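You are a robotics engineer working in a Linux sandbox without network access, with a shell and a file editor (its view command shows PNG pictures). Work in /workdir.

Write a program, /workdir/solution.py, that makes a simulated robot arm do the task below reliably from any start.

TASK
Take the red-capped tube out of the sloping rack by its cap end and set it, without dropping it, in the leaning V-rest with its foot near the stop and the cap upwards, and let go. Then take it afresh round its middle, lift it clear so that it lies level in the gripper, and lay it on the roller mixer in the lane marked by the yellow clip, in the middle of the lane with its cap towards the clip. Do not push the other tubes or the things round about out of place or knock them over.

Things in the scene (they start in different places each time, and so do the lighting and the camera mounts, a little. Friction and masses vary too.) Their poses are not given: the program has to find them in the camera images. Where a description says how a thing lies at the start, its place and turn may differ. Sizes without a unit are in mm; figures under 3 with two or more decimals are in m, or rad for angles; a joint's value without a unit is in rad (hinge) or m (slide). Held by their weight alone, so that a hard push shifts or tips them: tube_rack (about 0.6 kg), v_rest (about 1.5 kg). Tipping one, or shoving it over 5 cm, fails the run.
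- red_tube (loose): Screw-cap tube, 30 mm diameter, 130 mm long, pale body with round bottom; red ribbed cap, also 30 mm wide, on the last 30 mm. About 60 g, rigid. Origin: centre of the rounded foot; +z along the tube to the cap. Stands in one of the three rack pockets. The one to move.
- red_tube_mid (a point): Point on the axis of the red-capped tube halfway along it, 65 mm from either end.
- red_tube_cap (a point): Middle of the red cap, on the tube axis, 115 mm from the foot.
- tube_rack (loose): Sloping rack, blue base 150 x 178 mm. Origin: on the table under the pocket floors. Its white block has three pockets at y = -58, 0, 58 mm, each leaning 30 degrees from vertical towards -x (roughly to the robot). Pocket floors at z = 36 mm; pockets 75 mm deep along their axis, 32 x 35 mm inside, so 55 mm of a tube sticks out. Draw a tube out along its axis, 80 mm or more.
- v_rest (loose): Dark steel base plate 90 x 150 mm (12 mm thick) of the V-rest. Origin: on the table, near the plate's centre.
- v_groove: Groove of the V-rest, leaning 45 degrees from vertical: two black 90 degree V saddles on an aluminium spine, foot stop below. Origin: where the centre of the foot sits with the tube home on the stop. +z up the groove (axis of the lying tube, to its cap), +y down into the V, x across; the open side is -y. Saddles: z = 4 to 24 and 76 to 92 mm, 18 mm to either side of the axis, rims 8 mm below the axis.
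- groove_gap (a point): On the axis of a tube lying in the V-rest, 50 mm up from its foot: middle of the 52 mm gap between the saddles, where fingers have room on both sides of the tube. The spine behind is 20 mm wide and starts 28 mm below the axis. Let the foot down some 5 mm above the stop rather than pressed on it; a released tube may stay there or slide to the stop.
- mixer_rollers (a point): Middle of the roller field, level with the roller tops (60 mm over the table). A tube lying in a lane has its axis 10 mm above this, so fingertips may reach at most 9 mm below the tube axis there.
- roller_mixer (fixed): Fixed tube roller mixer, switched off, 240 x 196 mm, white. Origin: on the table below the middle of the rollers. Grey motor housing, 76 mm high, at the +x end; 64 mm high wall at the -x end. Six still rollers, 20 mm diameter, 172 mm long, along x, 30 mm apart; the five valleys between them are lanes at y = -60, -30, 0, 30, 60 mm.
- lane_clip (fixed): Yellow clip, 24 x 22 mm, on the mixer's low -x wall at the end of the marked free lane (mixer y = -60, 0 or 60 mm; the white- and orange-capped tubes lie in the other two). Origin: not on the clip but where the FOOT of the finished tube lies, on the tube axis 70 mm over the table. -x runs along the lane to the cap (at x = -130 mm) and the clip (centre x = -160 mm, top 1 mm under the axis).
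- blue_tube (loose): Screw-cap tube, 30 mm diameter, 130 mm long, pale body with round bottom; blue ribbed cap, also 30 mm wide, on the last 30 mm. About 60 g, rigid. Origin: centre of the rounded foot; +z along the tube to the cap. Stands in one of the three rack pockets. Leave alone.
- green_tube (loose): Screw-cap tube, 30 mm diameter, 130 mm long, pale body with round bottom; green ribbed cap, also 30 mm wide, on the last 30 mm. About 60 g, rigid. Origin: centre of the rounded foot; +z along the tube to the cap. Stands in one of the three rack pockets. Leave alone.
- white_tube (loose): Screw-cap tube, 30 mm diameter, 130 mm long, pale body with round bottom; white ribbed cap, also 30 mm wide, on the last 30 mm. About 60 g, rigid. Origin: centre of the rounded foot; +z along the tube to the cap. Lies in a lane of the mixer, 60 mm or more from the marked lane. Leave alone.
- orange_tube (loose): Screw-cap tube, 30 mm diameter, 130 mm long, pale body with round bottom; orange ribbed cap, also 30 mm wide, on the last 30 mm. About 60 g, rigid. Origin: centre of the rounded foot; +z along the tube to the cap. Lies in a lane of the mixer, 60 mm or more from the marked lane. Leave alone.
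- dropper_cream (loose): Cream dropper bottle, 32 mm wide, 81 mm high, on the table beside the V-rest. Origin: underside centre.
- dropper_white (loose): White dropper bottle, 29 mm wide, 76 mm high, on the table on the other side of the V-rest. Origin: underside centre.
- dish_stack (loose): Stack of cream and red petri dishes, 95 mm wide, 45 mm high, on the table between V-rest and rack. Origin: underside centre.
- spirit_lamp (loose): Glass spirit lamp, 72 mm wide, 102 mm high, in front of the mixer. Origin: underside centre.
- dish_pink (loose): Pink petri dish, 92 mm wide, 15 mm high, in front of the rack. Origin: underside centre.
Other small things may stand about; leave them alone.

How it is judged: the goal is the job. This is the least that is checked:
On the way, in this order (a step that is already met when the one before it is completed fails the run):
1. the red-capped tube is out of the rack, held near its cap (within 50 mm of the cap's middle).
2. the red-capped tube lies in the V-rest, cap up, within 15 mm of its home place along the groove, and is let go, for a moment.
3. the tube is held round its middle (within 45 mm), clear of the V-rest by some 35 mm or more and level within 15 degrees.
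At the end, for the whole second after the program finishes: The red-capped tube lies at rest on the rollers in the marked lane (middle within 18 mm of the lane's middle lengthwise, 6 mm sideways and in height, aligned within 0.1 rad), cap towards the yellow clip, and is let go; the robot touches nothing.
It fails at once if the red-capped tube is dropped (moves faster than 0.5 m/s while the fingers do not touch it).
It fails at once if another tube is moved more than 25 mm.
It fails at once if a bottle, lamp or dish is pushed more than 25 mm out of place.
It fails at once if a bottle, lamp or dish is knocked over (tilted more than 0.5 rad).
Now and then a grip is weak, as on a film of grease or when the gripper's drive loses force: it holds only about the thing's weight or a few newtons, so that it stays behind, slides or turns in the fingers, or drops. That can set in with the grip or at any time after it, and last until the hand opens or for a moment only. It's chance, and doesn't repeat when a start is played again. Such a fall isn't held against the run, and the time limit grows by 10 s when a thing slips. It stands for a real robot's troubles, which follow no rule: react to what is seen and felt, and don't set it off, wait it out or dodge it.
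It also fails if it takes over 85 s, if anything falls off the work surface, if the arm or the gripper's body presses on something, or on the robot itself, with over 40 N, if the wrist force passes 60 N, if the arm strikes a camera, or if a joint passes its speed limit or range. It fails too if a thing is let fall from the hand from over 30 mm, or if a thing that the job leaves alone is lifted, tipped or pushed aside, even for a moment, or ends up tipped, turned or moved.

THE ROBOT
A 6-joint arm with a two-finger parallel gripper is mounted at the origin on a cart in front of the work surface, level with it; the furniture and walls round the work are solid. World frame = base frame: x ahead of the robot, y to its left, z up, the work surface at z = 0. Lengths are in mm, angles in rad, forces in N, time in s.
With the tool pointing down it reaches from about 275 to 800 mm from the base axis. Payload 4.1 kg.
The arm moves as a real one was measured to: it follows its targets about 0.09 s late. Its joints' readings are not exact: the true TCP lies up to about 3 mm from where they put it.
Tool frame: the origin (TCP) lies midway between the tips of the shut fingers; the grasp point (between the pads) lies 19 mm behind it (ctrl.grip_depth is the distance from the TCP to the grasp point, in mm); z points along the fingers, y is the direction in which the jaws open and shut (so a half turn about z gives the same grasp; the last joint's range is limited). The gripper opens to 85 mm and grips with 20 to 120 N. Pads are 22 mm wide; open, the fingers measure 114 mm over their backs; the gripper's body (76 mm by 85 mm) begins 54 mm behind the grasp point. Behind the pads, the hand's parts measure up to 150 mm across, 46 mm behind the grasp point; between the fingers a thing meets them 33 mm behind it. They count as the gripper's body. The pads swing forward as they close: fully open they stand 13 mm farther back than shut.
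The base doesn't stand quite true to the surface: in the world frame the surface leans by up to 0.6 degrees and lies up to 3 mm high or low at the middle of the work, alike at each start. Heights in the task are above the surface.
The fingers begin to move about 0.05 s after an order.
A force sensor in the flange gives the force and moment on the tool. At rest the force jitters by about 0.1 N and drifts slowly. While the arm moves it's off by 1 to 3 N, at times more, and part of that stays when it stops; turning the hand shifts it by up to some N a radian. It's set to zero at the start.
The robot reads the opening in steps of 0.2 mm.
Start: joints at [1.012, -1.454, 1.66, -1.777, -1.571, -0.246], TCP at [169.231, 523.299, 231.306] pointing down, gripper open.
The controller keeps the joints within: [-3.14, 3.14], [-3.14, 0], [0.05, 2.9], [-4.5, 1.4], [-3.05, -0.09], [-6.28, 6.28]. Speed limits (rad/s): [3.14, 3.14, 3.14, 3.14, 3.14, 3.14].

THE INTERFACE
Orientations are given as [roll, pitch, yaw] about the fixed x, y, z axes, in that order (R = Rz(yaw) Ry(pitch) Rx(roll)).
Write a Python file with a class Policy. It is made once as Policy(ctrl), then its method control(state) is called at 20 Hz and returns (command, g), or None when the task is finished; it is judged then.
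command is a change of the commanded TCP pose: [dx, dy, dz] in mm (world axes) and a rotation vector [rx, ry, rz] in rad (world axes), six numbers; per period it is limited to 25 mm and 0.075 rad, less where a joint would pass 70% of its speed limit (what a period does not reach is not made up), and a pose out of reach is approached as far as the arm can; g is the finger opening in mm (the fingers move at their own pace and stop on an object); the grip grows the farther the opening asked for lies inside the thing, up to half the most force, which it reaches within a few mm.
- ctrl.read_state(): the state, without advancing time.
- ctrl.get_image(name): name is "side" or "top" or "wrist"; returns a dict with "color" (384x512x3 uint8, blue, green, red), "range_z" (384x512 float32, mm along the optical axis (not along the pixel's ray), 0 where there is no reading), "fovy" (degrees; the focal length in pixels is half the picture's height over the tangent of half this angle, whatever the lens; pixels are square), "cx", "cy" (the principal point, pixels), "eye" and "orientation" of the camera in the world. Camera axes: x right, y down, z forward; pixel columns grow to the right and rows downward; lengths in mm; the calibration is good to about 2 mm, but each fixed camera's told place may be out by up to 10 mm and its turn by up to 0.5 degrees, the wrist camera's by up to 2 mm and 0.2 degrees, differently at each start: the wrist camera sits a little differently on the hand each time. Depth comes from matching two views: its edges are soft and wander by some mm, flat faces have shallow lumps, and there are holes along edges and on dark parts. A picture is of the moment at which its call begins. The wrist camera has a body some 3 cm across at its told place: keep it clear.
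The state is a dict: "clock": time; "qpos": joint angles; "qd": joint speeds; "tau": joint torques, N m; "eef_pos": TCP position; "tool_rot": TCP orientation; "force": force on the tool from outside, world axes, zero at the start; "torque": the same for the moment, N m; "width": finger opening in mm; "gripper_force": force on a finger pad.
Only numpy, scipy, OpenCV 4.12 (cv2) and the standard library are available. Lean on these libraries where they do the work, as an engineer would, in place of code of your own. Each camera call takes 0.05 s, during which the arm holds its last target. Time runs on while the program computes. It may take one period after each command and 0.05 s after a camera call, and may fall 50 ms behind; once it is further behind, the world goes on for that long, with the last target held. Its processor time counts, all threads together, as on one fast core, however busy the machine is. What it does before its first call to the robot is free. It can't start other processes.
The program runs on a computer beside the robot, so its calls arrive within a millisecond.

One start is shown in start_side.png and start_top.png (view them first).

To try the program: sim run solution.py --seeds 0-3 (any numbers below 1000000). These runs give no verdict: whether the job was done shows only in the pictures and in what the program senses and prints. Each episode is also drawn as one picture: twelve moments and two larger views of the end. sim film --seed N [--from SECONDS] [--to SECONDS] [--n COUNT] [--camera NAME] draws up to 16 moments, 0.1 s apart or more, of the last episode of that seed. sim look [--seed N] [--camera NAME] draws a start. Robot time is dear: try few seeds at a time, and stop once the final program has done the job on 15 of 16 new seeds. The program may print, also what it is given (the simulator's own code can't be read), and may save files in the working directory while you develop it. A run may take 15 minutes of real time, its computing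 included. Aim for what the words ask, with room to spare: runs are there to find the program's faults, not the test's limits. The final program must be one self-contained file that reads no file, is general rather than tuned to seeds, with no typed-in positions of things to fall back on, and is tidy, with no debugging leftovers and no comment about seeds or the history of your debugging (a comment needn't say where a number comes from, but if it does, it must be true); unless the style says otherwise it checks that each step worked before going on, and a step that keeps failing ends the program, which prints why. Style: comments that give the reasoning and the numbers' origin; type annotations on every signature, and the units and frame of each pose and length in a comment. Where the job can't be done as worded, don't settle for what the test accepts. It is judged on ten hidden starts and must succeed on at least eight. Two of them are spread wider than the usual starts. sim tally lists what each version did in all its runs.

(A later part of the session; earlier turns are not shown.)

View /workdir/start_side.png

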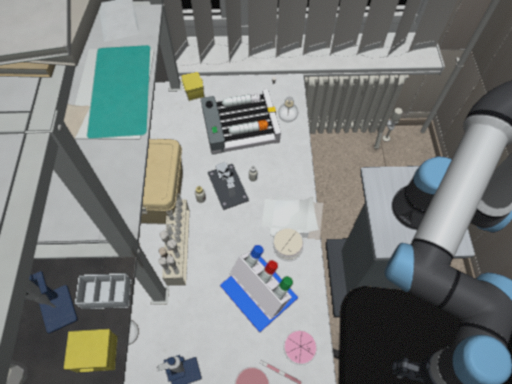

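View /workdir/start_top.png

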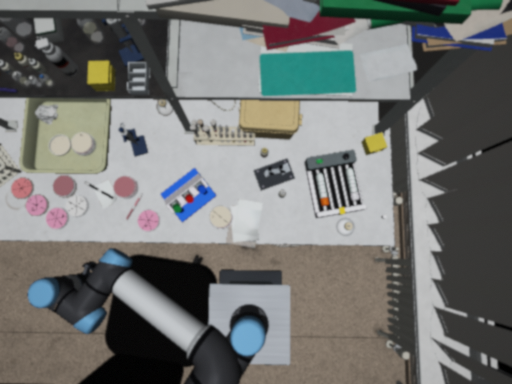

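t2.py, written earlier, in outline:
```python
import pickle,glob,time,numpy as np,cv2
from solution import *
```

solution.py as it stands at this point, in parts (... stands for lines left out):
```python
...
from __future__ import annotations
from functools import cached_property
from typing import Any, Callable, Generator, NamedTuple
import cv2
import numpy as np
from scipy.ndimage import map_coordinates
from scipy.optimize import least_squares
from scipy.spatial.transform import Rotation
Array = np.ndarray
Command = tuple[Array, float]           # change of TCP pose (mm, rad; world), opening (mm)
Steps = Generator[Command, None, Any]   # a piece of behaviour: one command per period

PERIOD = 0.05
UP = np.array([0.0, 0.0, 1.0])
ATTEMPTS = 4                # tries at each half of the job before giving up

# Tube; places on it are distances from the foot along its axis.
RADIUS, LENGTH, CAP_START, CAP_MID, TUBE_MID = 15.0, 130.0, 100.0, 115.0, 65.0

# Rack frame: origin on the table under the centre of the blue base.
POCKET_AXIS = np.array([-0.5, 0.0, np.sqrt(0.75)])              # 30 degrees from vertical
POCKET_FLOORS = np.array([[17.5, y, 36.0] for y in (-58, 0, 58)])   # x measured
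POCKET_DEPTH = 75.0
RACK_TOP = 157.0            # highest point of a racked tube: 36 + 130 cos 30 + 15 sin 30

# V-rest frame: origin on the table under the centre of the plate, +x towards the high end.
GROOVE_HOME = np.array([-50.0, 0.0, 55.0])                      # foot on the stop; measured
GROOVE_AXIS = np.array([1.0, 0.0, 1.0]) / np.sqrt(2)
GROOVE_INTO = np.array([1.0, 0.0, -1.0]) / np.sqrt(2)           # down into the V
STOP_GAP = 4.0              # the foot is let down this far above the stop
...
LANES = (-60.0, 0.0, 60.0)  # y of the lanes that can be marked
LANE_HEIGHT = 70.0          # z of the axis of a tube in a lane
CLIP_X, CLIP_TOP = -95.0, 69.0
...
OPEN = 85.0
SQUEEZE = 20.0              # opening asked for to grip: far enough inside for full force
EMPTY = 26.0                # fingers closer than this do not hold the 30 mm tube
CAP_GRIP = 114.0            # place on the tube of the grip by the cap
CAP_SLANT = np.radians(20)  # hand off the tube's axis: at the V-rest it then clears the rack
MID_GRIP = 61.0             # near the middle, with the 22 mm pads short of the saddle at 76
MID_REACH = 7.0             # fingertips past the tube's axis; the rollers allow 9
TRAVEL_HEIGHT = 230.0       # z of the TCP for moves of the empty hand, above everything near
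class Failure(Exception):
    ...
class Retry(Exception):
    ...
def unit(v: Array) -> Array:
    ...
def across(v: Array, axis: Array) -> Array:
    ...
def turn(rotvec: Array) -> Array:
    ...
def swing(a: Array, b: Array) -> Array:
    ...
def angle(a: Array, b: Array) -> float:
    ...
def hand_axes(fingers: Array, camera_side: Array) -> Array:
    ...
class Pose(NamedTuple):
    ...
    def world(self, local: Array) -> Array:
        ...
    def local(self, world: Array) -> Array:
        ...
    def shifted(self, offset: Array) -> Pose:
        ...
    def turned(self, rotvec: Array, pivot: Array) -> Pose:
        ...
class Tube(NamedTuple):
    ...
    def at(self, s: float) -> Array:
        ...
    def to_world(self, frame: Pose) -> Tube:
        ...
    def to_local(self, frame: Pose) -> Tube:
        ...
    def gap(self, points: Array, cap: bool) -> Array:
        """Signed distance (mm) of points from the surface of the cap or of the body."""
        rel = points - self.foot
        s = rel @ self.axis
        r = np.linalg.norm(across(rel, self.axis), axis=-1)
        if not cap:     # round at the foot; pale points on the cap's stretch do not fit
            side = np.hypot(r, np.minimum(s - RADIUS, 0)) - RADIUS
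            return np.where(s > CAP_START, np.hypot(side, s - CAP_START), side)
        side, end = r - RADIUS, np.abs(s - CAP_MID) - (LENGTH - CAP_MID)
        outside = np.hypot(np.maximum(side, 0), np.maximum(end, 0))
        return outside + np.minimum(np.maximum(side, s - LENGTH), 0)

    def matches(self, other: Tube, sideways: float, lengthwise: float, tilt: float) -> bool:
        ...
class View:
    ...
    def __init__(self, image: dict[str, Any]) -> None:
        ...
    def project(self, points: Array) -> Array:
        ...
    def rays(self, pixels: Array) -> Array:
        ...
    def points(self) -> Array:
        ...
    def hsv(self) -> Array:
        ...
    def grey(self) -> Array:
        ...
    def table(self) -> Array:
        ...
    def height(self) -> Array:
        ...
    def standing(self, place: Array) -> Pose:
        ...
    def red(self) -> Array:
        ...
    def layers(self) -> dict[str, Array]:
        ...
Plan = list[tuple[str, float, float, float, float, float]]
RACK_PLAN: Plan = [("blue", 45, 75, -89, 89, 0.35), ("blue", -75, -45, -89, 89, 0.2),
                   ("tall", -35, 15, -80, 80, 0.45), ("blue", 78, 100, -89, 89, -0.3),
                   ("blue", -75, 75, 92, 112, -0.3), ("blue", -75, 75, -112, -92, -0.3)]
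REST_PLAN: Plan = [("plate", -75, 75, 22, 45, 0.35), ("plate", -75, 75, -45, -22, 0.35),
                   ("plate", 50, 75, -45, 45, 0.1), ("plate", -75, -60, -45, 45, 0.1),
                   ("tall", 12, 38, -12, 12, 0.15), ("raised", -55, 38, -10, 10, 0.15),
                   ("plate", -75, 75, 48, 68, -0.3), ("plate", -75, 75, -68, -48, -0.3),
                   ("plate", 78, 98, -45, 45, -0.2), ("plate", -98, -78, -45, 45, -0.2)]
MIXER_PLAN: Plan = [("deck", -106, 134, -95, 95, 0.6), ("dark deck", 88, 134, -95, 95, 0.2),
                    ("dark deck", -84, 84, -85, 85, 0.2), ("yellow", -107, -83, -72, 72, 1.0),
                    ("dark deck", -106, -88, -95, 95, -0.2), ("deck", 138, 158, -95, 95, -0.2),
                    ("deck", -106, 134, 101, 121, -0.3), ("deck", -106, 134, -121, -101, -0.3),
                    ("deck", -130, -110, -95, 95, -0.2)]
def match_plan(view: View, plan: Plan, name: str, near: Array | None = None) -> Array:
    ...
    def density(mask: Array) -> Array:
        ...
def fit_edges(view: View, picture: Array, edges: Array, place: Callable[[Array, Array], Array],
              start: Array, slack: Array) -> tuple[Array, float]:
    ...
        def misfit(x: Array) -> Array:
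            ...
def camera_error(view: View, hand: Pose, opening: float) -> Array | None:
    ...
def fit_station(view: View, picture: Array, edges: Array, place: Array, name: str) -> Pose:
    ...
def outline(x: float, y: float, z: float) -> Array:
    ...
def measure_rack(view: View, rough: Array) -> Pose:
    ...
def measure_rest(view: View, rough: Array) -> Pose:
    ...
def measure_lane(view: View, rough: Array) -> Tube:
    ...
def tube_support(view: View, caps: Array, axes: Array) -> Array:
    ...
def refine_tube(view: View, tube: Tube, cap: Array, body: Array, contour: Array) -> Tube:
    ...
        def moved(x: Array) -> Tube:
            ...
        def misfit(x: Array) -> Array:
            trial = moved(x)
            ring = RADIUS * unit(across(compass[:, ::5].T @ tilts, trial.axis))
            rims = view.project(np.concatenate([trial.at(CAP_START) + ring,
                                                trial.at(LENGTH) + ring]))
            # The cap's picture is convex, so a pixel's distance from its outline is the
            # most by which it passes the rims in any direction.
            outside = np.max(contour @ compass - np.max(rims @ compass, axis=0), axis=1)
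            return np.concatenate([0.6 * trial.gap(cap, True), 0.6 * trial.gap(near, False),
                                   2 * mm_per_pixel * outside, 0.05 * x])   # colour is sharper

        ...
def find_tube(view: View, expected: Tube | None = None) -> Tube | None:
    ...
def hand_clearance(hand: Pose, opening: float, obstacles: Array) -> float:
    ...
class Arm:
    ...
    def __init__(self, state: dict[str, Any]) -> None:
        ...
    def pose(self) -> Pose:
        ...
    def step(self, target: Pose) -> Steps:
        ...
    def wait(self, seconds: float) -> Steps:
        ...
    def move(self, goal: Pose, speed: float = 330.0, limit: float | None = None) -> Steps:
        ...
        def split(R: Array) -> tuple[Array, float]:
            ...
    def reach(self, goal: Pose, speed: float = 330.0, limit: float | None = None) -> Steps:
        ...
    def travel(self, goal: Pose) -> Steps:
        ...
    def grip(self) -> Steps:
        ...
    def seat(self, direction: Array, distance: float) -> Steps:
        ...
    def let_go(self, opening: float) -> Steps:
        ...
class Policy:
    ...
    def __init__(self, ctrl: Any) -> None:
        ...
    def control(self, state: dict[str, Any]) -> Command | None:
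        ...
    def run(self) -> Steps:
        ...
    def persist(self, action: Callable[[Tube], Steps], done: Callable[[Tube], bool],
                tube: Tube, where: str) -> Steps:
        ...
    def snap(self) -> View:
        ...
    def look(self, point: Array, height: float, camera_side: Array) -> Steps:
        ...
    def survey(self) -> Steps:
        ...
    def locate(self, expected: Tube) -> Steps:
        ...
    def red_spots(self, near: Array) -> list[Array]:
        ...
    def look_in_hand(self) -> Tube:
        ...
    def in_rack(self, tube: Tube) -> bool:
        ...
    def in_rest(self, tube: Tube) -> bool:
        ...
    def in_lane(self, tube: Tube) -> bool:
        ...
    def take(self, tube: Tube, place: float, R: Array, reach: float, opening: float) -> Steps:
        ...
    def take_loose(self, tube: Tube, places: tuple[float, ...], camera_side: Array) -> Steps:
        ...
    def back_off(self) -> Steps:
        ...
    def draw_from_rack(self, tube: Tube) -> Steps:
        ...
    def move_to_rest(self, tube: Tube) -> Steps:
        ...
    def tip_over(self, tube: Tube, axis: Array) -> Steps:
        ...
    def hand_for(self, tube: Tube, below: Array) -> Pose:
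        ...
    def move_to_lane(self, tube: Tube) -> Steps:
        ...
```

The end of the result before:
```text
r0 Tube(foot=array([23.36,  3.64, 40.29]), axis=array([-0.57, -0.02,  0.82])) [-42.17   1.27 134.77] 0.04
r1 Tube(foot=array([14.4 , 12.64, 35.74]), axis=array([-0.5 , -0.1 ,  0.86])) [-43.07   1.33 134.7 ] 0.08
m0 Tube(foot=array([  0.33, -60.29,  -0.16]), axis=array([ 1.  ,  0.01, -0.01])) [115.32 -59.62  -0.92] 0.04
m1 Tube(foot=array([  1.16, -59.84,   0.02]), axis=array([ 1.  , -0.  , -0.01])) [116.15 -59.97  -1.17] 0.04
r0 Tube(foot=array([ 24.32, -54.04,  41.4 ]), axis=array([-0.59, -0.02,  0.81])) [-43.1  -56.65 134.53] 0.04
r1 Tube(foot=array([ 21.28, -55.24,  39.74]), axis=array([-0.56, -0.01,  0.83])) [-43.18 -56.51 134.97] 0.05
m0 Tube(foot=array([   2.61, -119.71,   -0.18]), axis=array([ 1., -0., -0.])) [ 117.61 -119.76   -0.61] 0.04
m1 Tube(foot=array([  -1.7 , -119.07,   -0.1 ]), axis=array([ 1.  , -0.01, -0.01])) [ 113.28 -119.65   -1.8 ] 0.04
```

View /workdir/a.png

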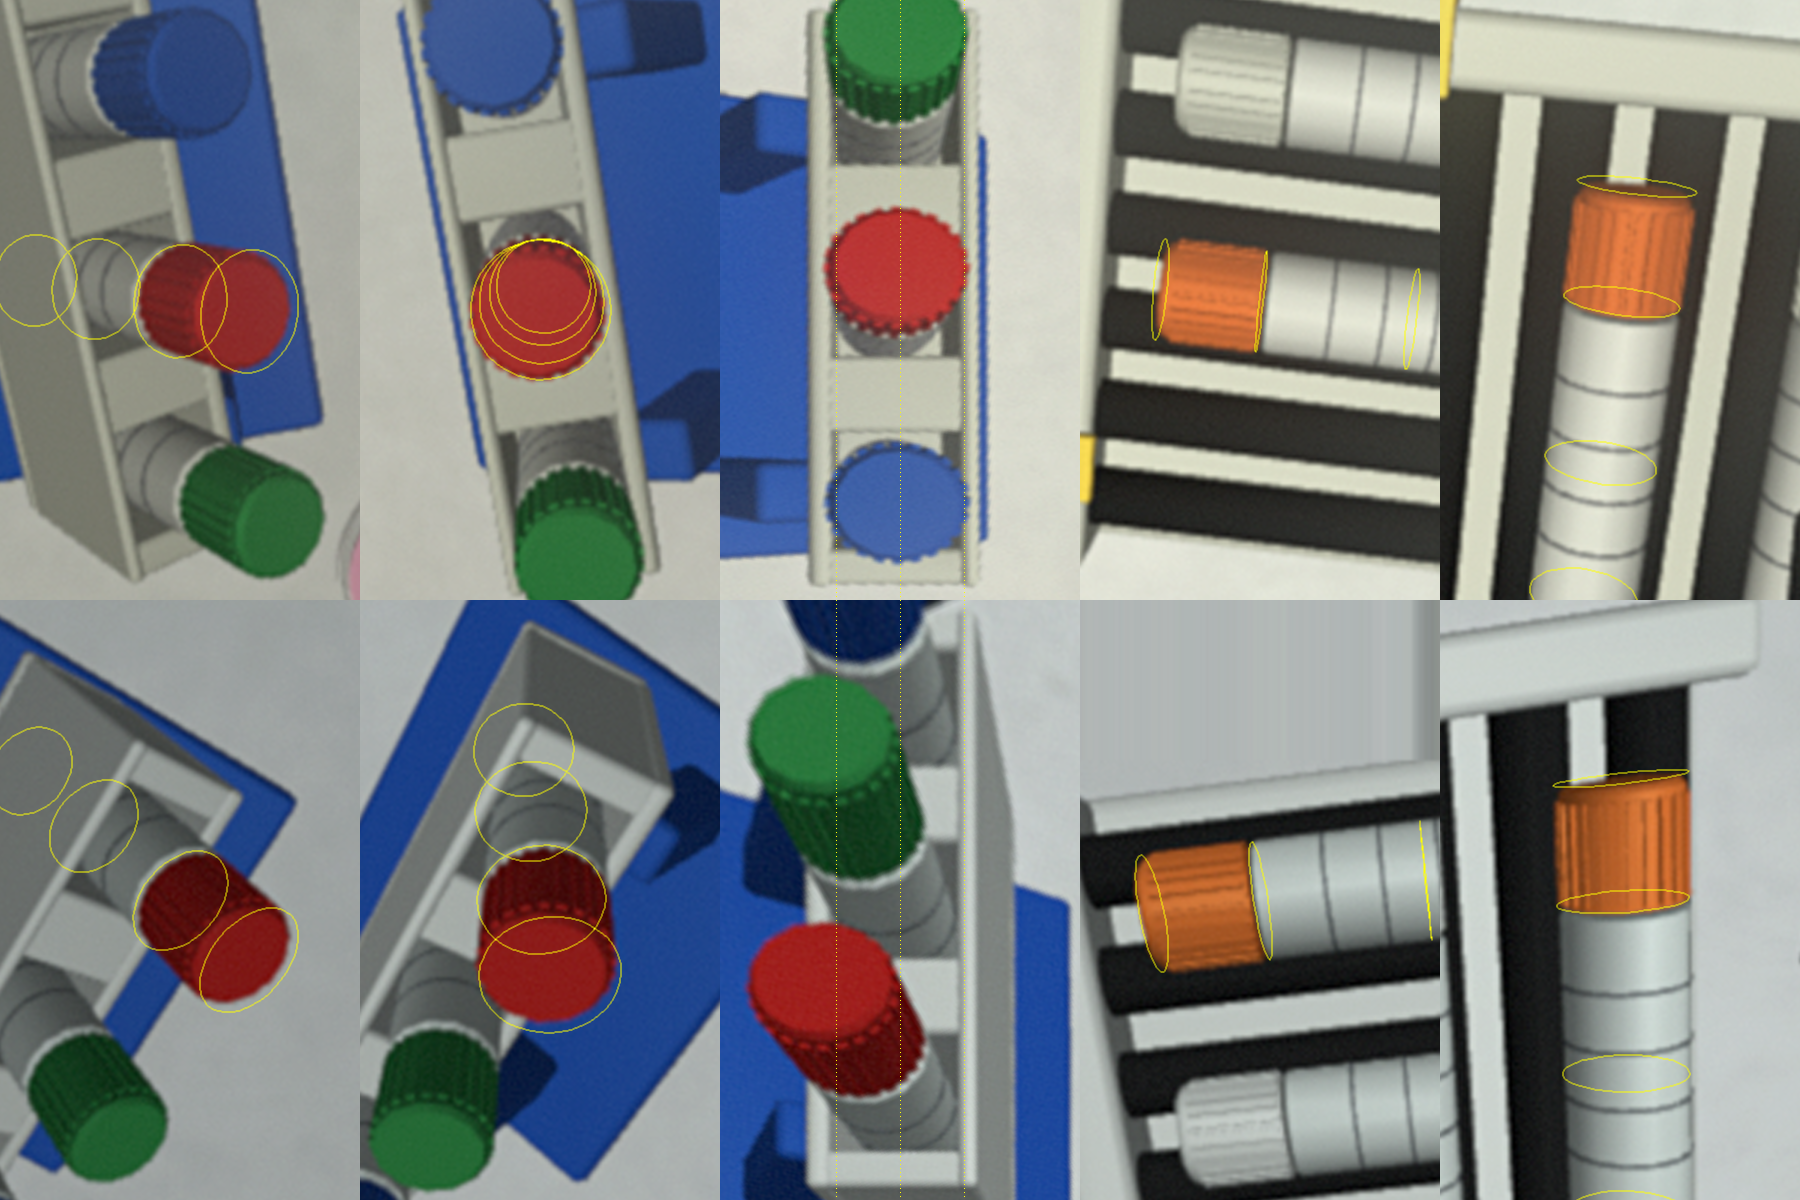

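```bash
cd /workdir; python3 - <<'E'
s=open('solution.py').read()
s=s.replace('''115.0, 65.0
''','''115.0, 65.0
SEEN_BODY, SEEN_CAP = 14.0, 14.4    # radii as the camera sees them (measured)
CHAMFER = 2.0                       # of the cap's top edge (measured)
''',1)
s=s.replace("np.minimum(s - RADIUS, 0)) - RADIUS","np.minimum(s - RADIUS, 0)) - SEEN_BODY").replace("side, end = r - RADIUS,","side, end = r - SEEN_CAP,")
s=s.replace('''            ring = RADIUS * unit(across(compass[:, ::5].T @ tilts, trial.axis))
            rims = view.project(np.concatenate([trial.at(CAP_START) + ring,
                                                trial.at(LENGTH) + ring]))
''','''            ring = unit(across(compass[:, ::5].T @ tilts, trial.axis))
            rims = view.project(np.concatenate([trial.at(CAP_START + 0.5) + SEEN_CAP * ring,
                                                trial.at(LENGTH - CHAMFER) + SEEN_CAP * ring,
                                                trial.at(LENGTH) + (SEEN_CAP - CHAMFER) * ring]))
''').replace("[[17.5, y, 36.0]","[[16.0, y, 36.0]")
open('solution.py','w').write(s)
E
export OMP_NUM_THREADS=1 OPENBLAS_NUM_THREADS=1; python3 t2.py
cat > hooks.py <<'E'

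import pickle,time,os
np.set_printoptions(precision=2,suppress=True,linewidth=200)
LOG=dict(st=[],snaps=[]); TAG='d/r_%d.pkl'%int(time.time()*1000); ME=[None]
_ft=find_tube
def find_tube(v,e=None):
    t=_ft(v,e); P=ME[0]; LOG['snaps'].append((P.arm.state['clock'],dict(color=v.color,range_z=v.depth.astype('f4'),fovy=55.063883815676036,cx=v.centre[0],cy=v.centre[1],eye=v.camera.p,orientation=Rotation.from_matrix(v.camera.R).as_euler('xyz')),t and tuple(t),e and tuple(e)))
    if t is None: print('  %.1f tube None'%P.arm.state['clock']); return t
    if P.arm.holding:
        l=t.to_local(P.arm.pose); print('  %.1f held cap'%P.arm.state['clock'],l.at(115),'ang %.1f %.1f'%(np.degrees(np.arctan2(l.axis[0],-l.axis[2])),np.degrees(l.axis[1])),'w %.1f gf %.0f'%(P.arm.state['width'],P.arm.state['gripper_force']))
    else:
        n,r=min([('pocket',p) for p in P.pockets]+[('groove',P.groove),('lane',P.lane)],key=lambda a:np.linalg.norm(a[1].at(65)-t.at(65)))
        l=t.to_local(Pose(r.foot,hand_axes(r.axis,UP))); print('  %.1f'%P.arm.state['clock'],n,'mid',l.at(65)-[0,0,65],'cap',l.at(115)-[0,0,115],'ang',np.degrees(l.axis[:2]))
    return t
_seat=Arm.seat
def seat(s,d,dist):
    p=s.target.p; r=yield from _seat(s,d,dist); print('  %.1f seat'%s.state['clock'],r,'%.1f lat %.1f'%((s.target.p-p)@d,(s.target.p-p)@s.target.R[:,1])); return r
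Arm.seat=seat
_grip=Arm.grip
def grip(s):
    p=s.target.p; f=s.state['force']; yield from _grip(s); print('  %.1f grip gave %.1f'%(s.state['clock'],(s.target.p-p)@s.target.R[:,1]),(s.state['force']-f)@s.target.R)
Arm.grip=grip
_P=Policy
class Policy(_P):
    def control(s,st):
        ME[0]=s; LOG['st'].append((st,s.arm.opening))
        try: r=_P.control(s,st)
        except Exception:
            pickle.dump(LOG,open(TAG,'wb')); raise
        if r is None: print(TAG,'fix',s.camera_fix); pickle.dump(LOG,open(TAG,'wb'))
        return r
E
cat solution.py hooks.py > dev.py; sim run dev.py --seeds 0
```

```text
r0 Tube(foot=array([24.04,  3.16, 40.38]), axis=array([-0.57, -0.02,  0.82])) [-41.19   0.59 135.05] 0.05
r1 Tube(foot=array([13.94,  1.75, 34.75]), axis=array([-0.49, -0.01,  0.87])) [-42.36   0.92 135.03] 0.08
m0 Tube(foot=array([ -0.36, -60.35,   1.12]), axis=array([ 1.  ,  0.  , -0.01])) [114.63 -59.93  -0.17] 0.04
m1 Tube(foot=array([ -0.23, -59.17,   1.35]), axis=array([ 1.  , -0.01, -0.02])) [114.75 -59.93  -0.39] 0.05
r0 Tube(foot=array([ 24.22, -57.33,  40.68]), axis=array([-0.58,  0.  ,  0.82])) [-42.25 -57.1  134.52] 0.04
r1 Tube(foot=array([ 15.83, -60.52,  36.01]), axis=array([-0.51,  0.03,  0.86])) [-42.43 -57.44 135.12] 0.05
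m0 Tube(foot=array([   3.45, -119.51,    1.18]), axis=array([ 1.  , -0.  , -0.01])) [ 118.44 -120.01    0.15] 0.04
m1 Tube(foot=array([  -2.02, -119.66,    1.34]), axis=array([ 1.  ,  0.  , -0.02])) [ 112.96 -119.3    -0.92] 0.03
seed 0: ran (41.03 s, 0.97 s of it while the program computed)
  peaks (forces smoothed over 0.04 s; joint_speed as a share of its limit): {'wrist_N': 4.87, 'joint_speed': 0.66}
  printed:
      8.0 pocket mid [-0.67  0.74 -0.25] cap [-0.8   0.22 -0.25] ang [-0.15 -0.59]
      10.1 pocket mid [-0.7  -1.29  0.3 ] cap [-1.4   0.02  0.28] ang [-0.79  1.51]
      12.9 grip gave 0.0 [-0.92 -0.02 -0.07]
      12.9 held cap [ -0.22   0.19 -19.54] ang -21.4 0.7 w 29.6 gf 17
      14.1 held cap [ -0.11   0.03 -19.55] ang -20.8 -0.0 w 29.6 gf 17
      18.0 held cap [ -0.11  -0.02 -18.24] ang -16.8 -0.1 w 28.6 gf 61
      18.5 held cap [  0.01  -0.   -18.39] ang -16.5 0.2 w 28.6 gf 61
      20.2 seat True 1.8 lat 0.3
      20.2 held cap [ -0.04   0.04 -18.43] ang -17.0 0.2 w 28.6 gf 61
      25.8 groove mid [ 1.51 -1.21 -1.24] cap [ 0.79 -1.13 -1.25] ang [-0.83  0.09]
      27.5 groove mid [ 1.74 -0.87 -2.44] cap [ 1.11 -0.93 -2.45] ang [-0.73 -0.07]
      30.3 grip gave 0.0 [ 0.66 -0.83 -4.82]
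      35.1 held cap [53.64 -0.01 -5.57] ang 91.1 0.0 w 27.7 gf 59
      37.0 seat True 2.7 lat 0.0
      39.7 lane mid [ 0.34 -0.76  0.09] cap [ 0.23 -0.86  0.09] ang [-0.13 -0.13]
    Done: the tube lies in the marked lane.
    d/r_1799217726559.pkl fix [ 0.97 -0.18  0.43]
seed 0 drawn, picture: /workdir/pics/film_12_0.png
1 run
```

View /workdir/pics/film_12_0.png

```bash
cd /workdir; cat > show.py <<'E'
import sys
from t2 import *
f=sys.argv[1] if len(sys.argv)>1 and sys.argv[1]!='-' else sorted(glob.glob('d/r_*'))[-1]
L=pickle.load(open(f,'rb')); T=[]
for t,im,tb,e in L['snaps']:
    I=draw(View(im),tb and Tube(*tb),1); cv2.putText(I,'%.1f'%t,(5,20),0,.7,(0,0,255),2); T.append(I)
T=T[-20:]
while len(T)%4: T.append(T[0]*0)
cv2.imwrite('a.png',np.vstack([np.hstack(T[i:i+4]) for i in range(0,len(T),4)]))
for r in sys.argv[2:]:
    a,b=map(float,r.split('-')); f0=None
    for st,o in L['st']:
        if a<=st['clock']<=b:
            R=Rotation.from_euler('xyz',st['tool_rot']).as_matrix(); f0=st['force'] if f0 is None else f0
            print('%.2f'%st['clock'],st['eef_pos'].round(1),((st['force']-f0)@R).round(1),'%.1f %.1f %.0f'%(o,st['width'],st['gripper_force']))
E
python3 show.py - 11.5-15.5 19.3-21.2 29.2-31.2 36.2-37.8
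```

View /workdir/a.png

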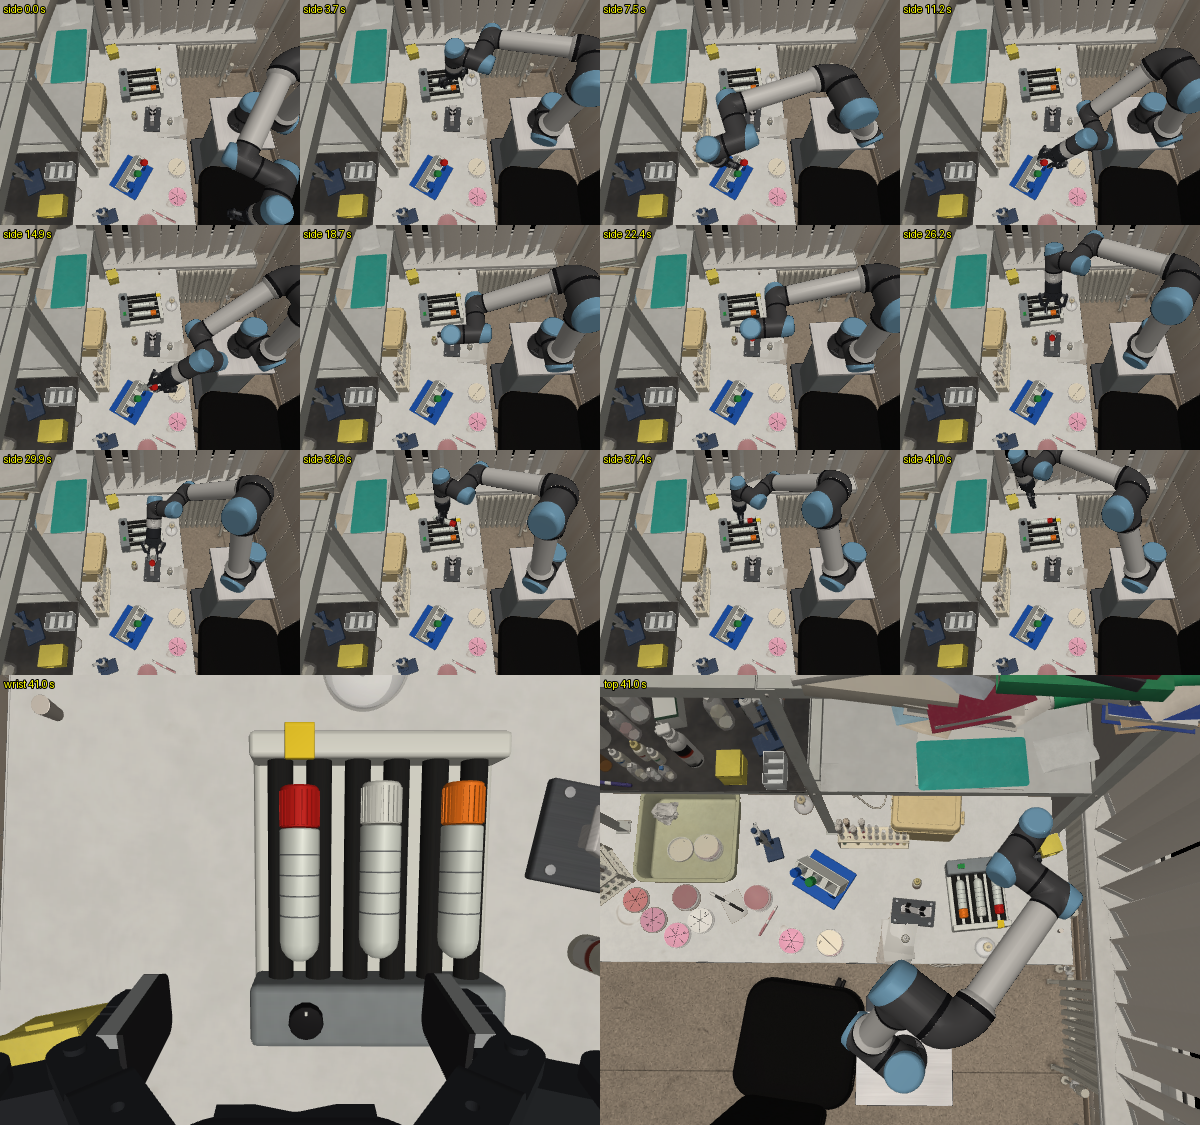

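```text
11.53 [548.8 257.5 123.8] [0. 0. 0.] 52.0 52.0 0
11.57 [548.8 257.5 123.8] [-0.1  0.  -0.1] 36.0 52.0 0
11.62 [548.8 257.5 123.8] [-0.2  0.  -0.2] 36.0 46.1 0
11.68 [548.8 257.5 123.8] [ 0.2 -0.   0. ] 36.0 38.8 0
11.72 [548.8 257.5 123.8] [-0.1  0.  -0.1] 36.0 36.0 0
11.78 [548.8 257.5 123.8] [-0.3 -0.2  0. ] 36.0 36.0 0
11.82 [548.8 257.5 123.8] [-0.3 -0.3 -0. ] 36.0 36.0 0
11.88 [548.8 257.5 123.8] [0.  0.  0.1] 36.0 36.0 0
11.93 [548.8 257.5 123.8] [-0.   0.1 -0.2] 35.0 36.0 0
11.97 [548.8 257.5 123.8] [ 0.1 -0.2  0.2] 34.4 35.0 0
12.03 [548.8 257.5 123.8] [0.  0.1 0.1] 33.8 34.3 0
12.07 [548.8 257.5 123.8] [-0.3  0.1  0.1] 33.2 33.8 0
12.12 [548.8 257.5 123.8] [-0.1 -0.2  0.1] 32.6 33.1 0
12.18 [548.8 257.5 123.8] [ 0.  -0.1  0.1] 32.0 32.6 0
12.22 [548.8 257.5 123.8] [-0.4  0.3 -0. ] 31.4 32.0 0
12.28 [548.8 257.5 123.8] [ 0.1 -0.2  0.2] 30.8 31.5 0
12.32 [548.8 257.5 123.8] [-0.2  0.1  0.1] 30.2 30.8 0
12.38 [548.8 257.5 123.8] [-0.2  0.3  0.3] 29.6 30.3 0
12.43 [548.8 257.5 123.8] [-0.4  0.4  0.1] 29.0 29.8 8
12.47 [548.8 257.5 123.8] [-0.5  0.3 -1. ] 28.4 29.4 21
12.53 [548.8 257.6 123.9] [-0.4  0.4 -1.1] 27.8 29.1 36
12.57 [548.8 257.6 123.9] [-0.6  0.2 -1.9] 27.2 28.9 51
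12.62 [548.8 257.6 123.9] [-0.6  0.3 -2. ] 20.0 28.7 59
12.68 [548.8 257.6 123.9] [-0.6  0.4 -1.9] 20.0 28.7 59
12.72 [548.8 257.6 123.9] [-1.1  0.2 -1.3] 20.0 28.7 59
12.78 [548.8 257.6 123.9] [-0.6  0.1  0.2] 20.0 29.4 26
12.82 [548.8 257.5 123.9] [-0.8 -0.2  0.2] 20.0 29.6 18
12.88 [548.8 257.5 123.8] [-0.9 -0.  -0.1] 20.0 29.6 17
12.97 [548.8 257.6 123.9] [-0.7 -0.2  0.5] 20.0 29.6 17
13.03 [548.6 257.6 124. ] [ 0.2 -0.4  1.4] 20.0 29.6 17
13.07 [548.3 257.7 124.4] [-0.3 -0.6  1.8] 20.0 29.6 17
13.12 [547.8 258.  125.4] [-0.1 -0.6  1.1] 20.0 29.6 17
13.18 [547.1 258.4 126.8] [-0.1 -0.4  1.2] 20.0 29.6 17
13.22 [546.2 258.9 128.7] [ 0.7 -0.6  1.3] 20.0 29.6 17
13.28 [545.1 259.5 130.8] [ 1.  -0.1  1.7] 20.0 29.6 17
13.32 [543.9 260.2 133.2] [ 0.9 -0.3  0.8] 20.0 29.6 17
13.38 [542.6 260.9 135.9] [-0.2  0.   1.3] 20.0 29.6 17
13.43 [541.2 261.8 138.6] [-0.6  0.2  0.8] 20.0 29.6 17
13.47 [539.8 262.6 141.5] [0.1 0.2 0.6] 20.0 29.6 17
13.53 [538.3 263.4 144.4] [-0.5  0.1  0.7] 20.0 29.6 17
13.57 [536.9 264.2 147.3] [ 0.5 -0.5  1.4] 20.0 29.6 17
13.62 [535.5 265.1 150.1] [ 0.9 -0.3  1.5] 20.0 29.6 17
13.68 [534.1 265.8 152.7] [ 0.  -0.3  1. ] 20.0 29.6 17
13.72 [532.9 266.5 155.2] [0.1 0.1 1.2] 20.0 29.6 17
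13.78 [531.8 267.2 157.4] [-0.2 -0.5  0.8] 20.0 29.6 17
13.82 [530.9 267.7 159.3] [0.  0.1 0.8] 20.0 29.6 17
13.88 [530.1 268.1 160.8] [-0.7  0.3  0.2] 20.0 29.6 17
13.93 [529.6 268.5 161.8] [-0.  -0.1  0.1] 20.0 29.6 17
13.97 [529.3 268.6 162.4] [-0.2  0.5 -0.5] 20.0 29.6 17
14.03 [529.1 268.7 162.6] [-0.2  0.3  0.6] 20.0 29.6 17
14.07 [529.2 268.7 162.7] [-0.3  0.1  0.8] 20.0 29.6 17
14.12 [529.1 268.7 162.7] [-0.3  0.2  0.6] 20.0 29.6 17
14.22 [529.1 268.7 162.7] [-0.5  0.1  0.9] 20.0 29.6 17
14.28 [528.9 268.7 163. ] [ 0.1 -0.2  1.3] 20.0 29.6 17
14.32 [528.3 269.  164.1] [ 0.2 -0.4  1.8] 20.0 29.6 17
14.38 [527.3 269.6 166.1] [ 0.5 -1.   1.4] 20.0 29.6 17
14.43 [525.9 270.4 168.9] [ 0.7 -0.6  1.7] 20.0 29.6 17
14.47 [524.1 271.4 172.4] [ 0.3 -0.8  1.5] 20.0 29.6 17
14.53 [522.  272.6 176.5] [-0.1 -0.4  0.9] 20.0 29.6 17
14.57 [519.8 273.9 181. ] [ 0.3 -0.3  1.1] 20.0 29.6 17
14.62 [517.4 275.3 185.7] [ 0.7 -0.   1.3] 20.0 29.6 17
14.68 [515.  276.7 190.6] [-0.4  0.2  1.7] 20.0 29.6 17
14.72 [512.6 278.1 195.3] [ 0.6 -0.1  0.6] 20.0 29.6 17
14.78 [510.3 279.4 199.9] [-0.5 -0.6  0.8] 20.0 29.6 17
14.82 [508.3 280.6 204.1] [-0.1  0.   0.4] 20.0 29.6 17
14.88 [506.4 281.6 207.7] [ 0.5 -0.5  1. ] 20.0 29.6 17
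14.93 [504.9 282.5 210.7] [ 0.3 -0.2  1.2] 20.0 29.6 17
14.97 [503.9 283.1 212.9] [-0.4  0.3  0.5] 20.0 29.6 17
15.03 [503.3 283.5 214.1] [-0.1  0.2  0.4] 20.0 29.6 17
15.07 [503.  283.6 214.5] [ 0.1 -0.1  0.4] 20.0 29.6 17
15.12 [502.9 283.6 214.6] [0.1 0.1 0.5] 20.0 29.6 17
15.18 [502.9 283.6 214.6] [ 0.1 -0.   0.5] 20.0 29.6 17
15.22 [502.9 283.5 214.6] [0.2 0.1 0.6] 20.0 29.6 17
15.28 [502.8 283.5 215.2] [0.5 0.2 1.6] 20.0 29.6 17
15.32 [502.8 283.5 217.1] [0.5 0.8 1.7] 20.0 29.6 17
15.38 [502.8 283.5 220.7] [1.  0.1 1.8] 20.0 29.6 17
15.43 [502.8 283.5 225.6] [-0.1 -0.5  1.8] 20.0 29.6 17
15.47 [502.9 283.5 231.4] [0.5 0.4 0.9] 20.0 29.6 17
19.32 [490.4  -5.7 132.6] [0. 0. 0.] 20.0 28.6 61
19.38 [490.4  -5.7 130.7] [-0.1  0.4  0.7] 20.0 28.6 61
19.43 [490.4  -5.7 129.3] [-0.2 -0.3  0. ] 20.0 28.6 61
19.48 [490.4  -5.7 128.5] [-0.2 -0.3 -0. ] 20.0 28.6 61
19.52 [490.4  -5.7 128.2] [ 0.2 -0.8 -0.4] 20.0 28.6 61
19.57 [490.4  -5.7 128.1] [-0.2 -0.9 -0.8] 20.0 28.6 61
19.62 [490.4  -5.7 128.1] [-0.2 -0.9 -0.7] 20.0 28.6 61
19.68 [490.4  -5.7 128.2] [ 0.  -0.7 -0.7] 20.0 28.6 61
19.73 [490.4  -5.7 128.2] [-0.  -0.7 -1. ] 20.0 28.6 61
19.77 [490.4  -5.7 128.1] [-0.  -0.5 -0.9] 20.0 28.6 61
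19.82 [490.4  -5.7 128.1] [ 0.  -0.5 -0.9] 20.0 28.6 61
19.88 [490.5  -5.6 128. ] [ 0.1 -0.4 -0.8] 20.0 28.6 61
19.93 [490.5  -5.4 127.9] [ 0.1 -0.8 -1. ] 20.0 28.6 61
19.98 [490.5  -5.2 127.6] [ 0.2 -0.6 -0.9] 20.0 28.6 61
20.02 [490.5  -5.  127.5] [ 0.5 -0.2 -1.5] 20.0 28.6 61
20.07 [490.5  -4.9 127.3] [ 0.8  0.1 -1.8] 20.0 28.6 61
20.12 [490.5  -4.7 127.1] [ 1.5  0.8 -2. ] 20.0 28.6 61
20.18 [490.5  -4.5 126.9] [ 2.2  0.4 -2.4] 20.0 28.6 61
20.23 [490.4  -4.4 126.8] [ 1.9  1.2 -1.6] 20.0 28.6 61
20.32 [490.2  -4.6 126.9] [ 1.4  0.4 -0.8] 28.0 28.6 61
20.38 [490.2  -4.6 126.9] [ 1.5  0.5 -0.7] 29.0 28.6 61
20.43 [490.2  -4.5 126.9] [ 1.2  0.4 -0.3] 30.0 29.1 36
20.48 [490.2  -4.5 126.9] [ 0.3 -0.6 -0.7] 31.0 29.9 1
20.52 [490.3  -4.5 126.9] [ 0.5 -0.9 -1.4] 32.0 30.9 0
20.57 [490.3  -4.5 127. ] [ 0.4 -1.  -1.3] 33.0 32.0 0
20.62 [490.3  -4.5 127. ] [ 0.1 -0.8 -1.3] 34.0 33.0 0
20.68 [490.3  -4.5 127. ] [ 0.4 -0.9 -1.2] 52.0 34.0 0
20.73 [490.3  -4.5 126.9] [ 0.2 -0.6 -1.5] 52.0 40.0 0
20.77 [490.3  -4.5 126.9] [ 0.4 -0.7 -1.3] 52.0 47.3 0
20.82 [490.3  -4.5 127. ] [ 0.6 -0.8 -1.3] 52.0 51.9 0
20.88 [490.3  -4.5 127. ] [ 0.6 -0.9 -1.3] 52.0 52.0 0
20.93 [490.3  -4.5 127. ] [ 0.2 -0.8 -1.3] 52.0 52.0 0
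20.98 [490.3  -4.4 127. ] [ 0.3 -0.8 -0.9] 52.0 52.0 0
21.02 [490.2  -4.1 127.6] [ 0.2 -0.6 -0.7] 52.0 52.0 0
21.07 [490.2  -3.2 129.2] [ 0.5 -0.9 -0.3] 52.0 52.0 0
21.12 [490.3  -1.6 132.3] [ 0.3 -0.4 -0.5] 52.0 52.0 0
21.18 [490.5   0.5 136.3] [ 0.7  0.  -0.7] 52.0 52.0 0
29.23 [487.7 -32.4  96.2] [0. 0. 0.] 36.0 36.0 0
29.27 [487.7 -32.4  96.2] [ 0.2  0.4 -0. ] 36.0 36.0 0
29.32 [487.7 -32.4  96.2] [ 0.4  0.4 -0.2] 36.0 36.0 0
29.38 [487.7 -32.4  96.2] [0.3 0.2 0.1] 35.0 36.0 0
29.43 [487.7 -32.4  96.2] [0.4 0.2 0.2] 34.4 35.0 0
29.48 [487.7 -32.4  96.2] [0.4 0.4 0.1] 33.8 34.3 0
29.52 [487.7 -32.4  96.2] [0.3 0.3 0.2] 33.2 33.8 0
29.57 [487.7 -32.4  96.2] [0.2 0.2 0. ] 32.6 33.1 0
29.62 [487.7 -32.4  96.2] [0.4 0.4 0.2] 32.0 32.6 0
29.68 [487.7 -32.4  96.2] [0.3 0.2 0.1] 31.4 32.0 0
29.73 [487.7 -32.4  96.2] [0.5 0.4 0. ] 30.8 31.5 0
29.77 [487.7 -32.4  96.2] [0.4 0.2 0.1] 30.2 30.8 0
29.82 [487.7 -32.4  96.2] [ 0.5  0.4 -0. ] 29.6 30.3 0
29.88 [487.8 -32.4  96.3] [ 0.6  0.8 -0.1] 29.0 29.8 5
29.93 [487.8 -32.4  96.3] [ 0.5  0.7 -1. ] 28.4 29.2 15
29.98 [487.8 -32.5  96.3] [ 1.1  0.3 -1.8] 27.8 28.9 25
30.02 [487.8 -32.5  96.3] [ 1.3 -0.  -2.8] 27.2 28.6 36
30.07 [487.8 -32.6  96.4] [ 1.2 -0.2 -4. ] 20.0 28.2 47
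30.12 [487.8 -32.6  96.4] [ 1.6 -0.6 -4.5] 20.0 27.9 59
30.18 [487.8 -32.6  96.4] [ 1.4 -0.4 -4.5] 20.0 27.9 59
30.23 [487.8 -32.6  96.4] [ 1.4 -0.4 -4.6] 20.0 27.9 59
30.27 [487.8 -32.6  96.4] [ 1.6 -0.4 -4.8] 20.0 27.9 59
30.32 [487.8 -32.6  96.4] [ 1.1 -0.6 -4.5] 20.0 27.9 59
30.38 [487.8 -32.6  96.4] [ 0.7  0.3 -2.9] 20.0 27.9 59
30.43 [487.7 -32.7  96.6] [-0.4  0.8  1. ] 20.0 27.7 59
30.48 [487.5 -33.   97.4] [-0.7  0.6  1.1] 20.0 27.7 59
30.52 [487.5 -33.7  98.8] [-0.7  0.7  0.5] 20.0 27.7 59
30.57 [487.4 -34.7 100.7] [-1.2  0.8  0.4] 20.0 27.7 59
30.62 [487.3 -35.9 103. ] [-1.1  0.2  0.6] 20.0 27.7 59
30.68 [487.2 -37.2 105.4] [-0.2  0.4  0.4] 20.0 27.7 59
30.73 [487.1 -38.4 107.7] [-0.1  0.1  0.8] 20.0 27.7 59
30.77 [487.1 -39.5 109.7] [0.1 0.5 0.5] 20.0 27.7 59
30.82 [487.  -40.3 111.2] [ 0.2  0.9 -0.2] 20.0 27.7 59
30.88 [487.  -40.7 112.2] [-0.4  0.6  0. ] 20.0 27.7 59
30.93 [486.9 -40.9 113.3] [-0.8  0.4  0.4] 20.0 27.7 59
30.98 [486.8 -40.8 115.5] [-1.4  0.3  0.9] 20.0 27.7 59
31.02 [486.8 -40.8 119.3] [-1.7  1.   1.4] 20.0 27.7 59
31.07 [486.8 -40.8 124.5] [-1.2 -0.2  1. ] 20.0 27.7 59
31.12 [486.8 -40.9 131. ] [-0.8  0.9  0.7] 20.0 27.7 59
31.18 [486.9 -40.9 138.1] [-0.7  0.9  1.4] 20.0 27.7 59
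36.23 [ 545.1 -308.8   67.6] [0. 0. 0.] 20.0 27.7 59
36.27 [ 545.1 -308.8   67.6] [ 0.   0.  -0.1] 20.0 27.7 59
36.33 [ 545.2 -308.8   67.6] [ 0.3 -0.1  0.1] 20.0 27.7 59
36.38 [ 545.2 -308.8   67.6] [ 0.1 -0.1 -0.2] 20.0 27.7 59
36.42 [ 545.2 -308.8   67.6] [ 0.5 -0.1  0.1] 20.0 27.7 59
36.48 [ 545.2 -308.8   67.4] [-0.2  0.1  0.1] 20.0 27.7 59
36.52 [ 545.2 -308.8   67.2] [ 0.2 -0.1  0.2] 20.0 27.7 59
36.58 [ 545.2 -308.8   66.9] [0.4 0.2 0.2] 20.0 27.7 59
36.62 [ 545.2 -308.8   66.6] [0.8 0.1 0.4] 20.0 27.7 59
36.67 [ 545.1 -308.8   66.3] [0.5 0.1 0.2] 20.0 27.7 59
36.73 [ 545.2 -308.8   66. ] [ 0.8 -0.   0.3] 20.0 27.7 59
36.77 [ 545.2 -308.8   65.7] [ 1.  -0.  -0.7] 20.0 27.7 59
36.83 [ 545.2 -308.9   65.5] [ 0.8 -0.3 -1.8] 20.0 27.7 59
36.88 [ 545.2 -308.9   65.3] [ 1.4 -0.9 -2.4] 20.0 27.7 59
36.92 [ 545.3 -309.    65.1] [ 1.2 -0.9 -3.4] 20.0 27.7 60
36.98 [ 545.3 -309.1   64.9] [ 1.3 -1.1 -4.3] 20.0 27.7 60
37.02 [ 545.3 -309.1   65.1] [ 0.2 -1.4 -1.7] 28.0 27.7 59
37.08 [ 545.3 -309.1   65.1] [-0.  -1.9 -1. ] 29.0 27.7 59
37.12 [ 545.3 -309.    65.1] [ 0.  -1.3 -0.6] 30.0 29.1 22
37.17 [ 545.2 -308.9   65. ] [ 0.5 -0.2  0.1] 31.0 29.9 0
37.23 [ 545.2 -308.8   65. ] [ 0.5 -0.3 -0.4] 32.0 30.9 0
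37.27 [ 545.2 -308.8   65. ] [ 0.5 -0.4 -0.5] 33.0 32.0 0
37.33 [ 545.2 -308.8   65. ] [ 0.4 -0.6 -0.4] 34.0 33.0 0
37.38 [ 545.2 -308.8   65. ] [ 0.2 -0.5 -0.6] 42.0 34.0 0
37.42 [ 545.2 -308.8   65. ] [ 0.4 -0.4 -0.7] 42.0 40.0 0
37.48 [ 545.2 -308.8   65. ] [ 0.2 -0.4 -0.5] 42.0 42.0 0
37.52 [ 545.2 -308.8   65. ] [ 0.5 -0.5 -0.6] 42.0 42.0 0
37.58 [ 545.2 -308.8   65. ] [ 0.5 -0.4 -0.6] 42.0 42.0 0
37.62 [ 545.2 -308.8   65. ] [ 0.6 -0.7 -0.5] 42.0 42.0 0
37.67 [ 545.2 -308.8   65. ] [ 0.5 -0.5 -0.3] 42.0 42.0 0
37.73 [ 545.1 -308.7   65.7] [ 0.5 -0.8  0.2] 42.0 42.0 0
37.77 [ 545.  -308.7   67.8] [ 1.  -0.6  0.7] 42.0 42.0 0
```

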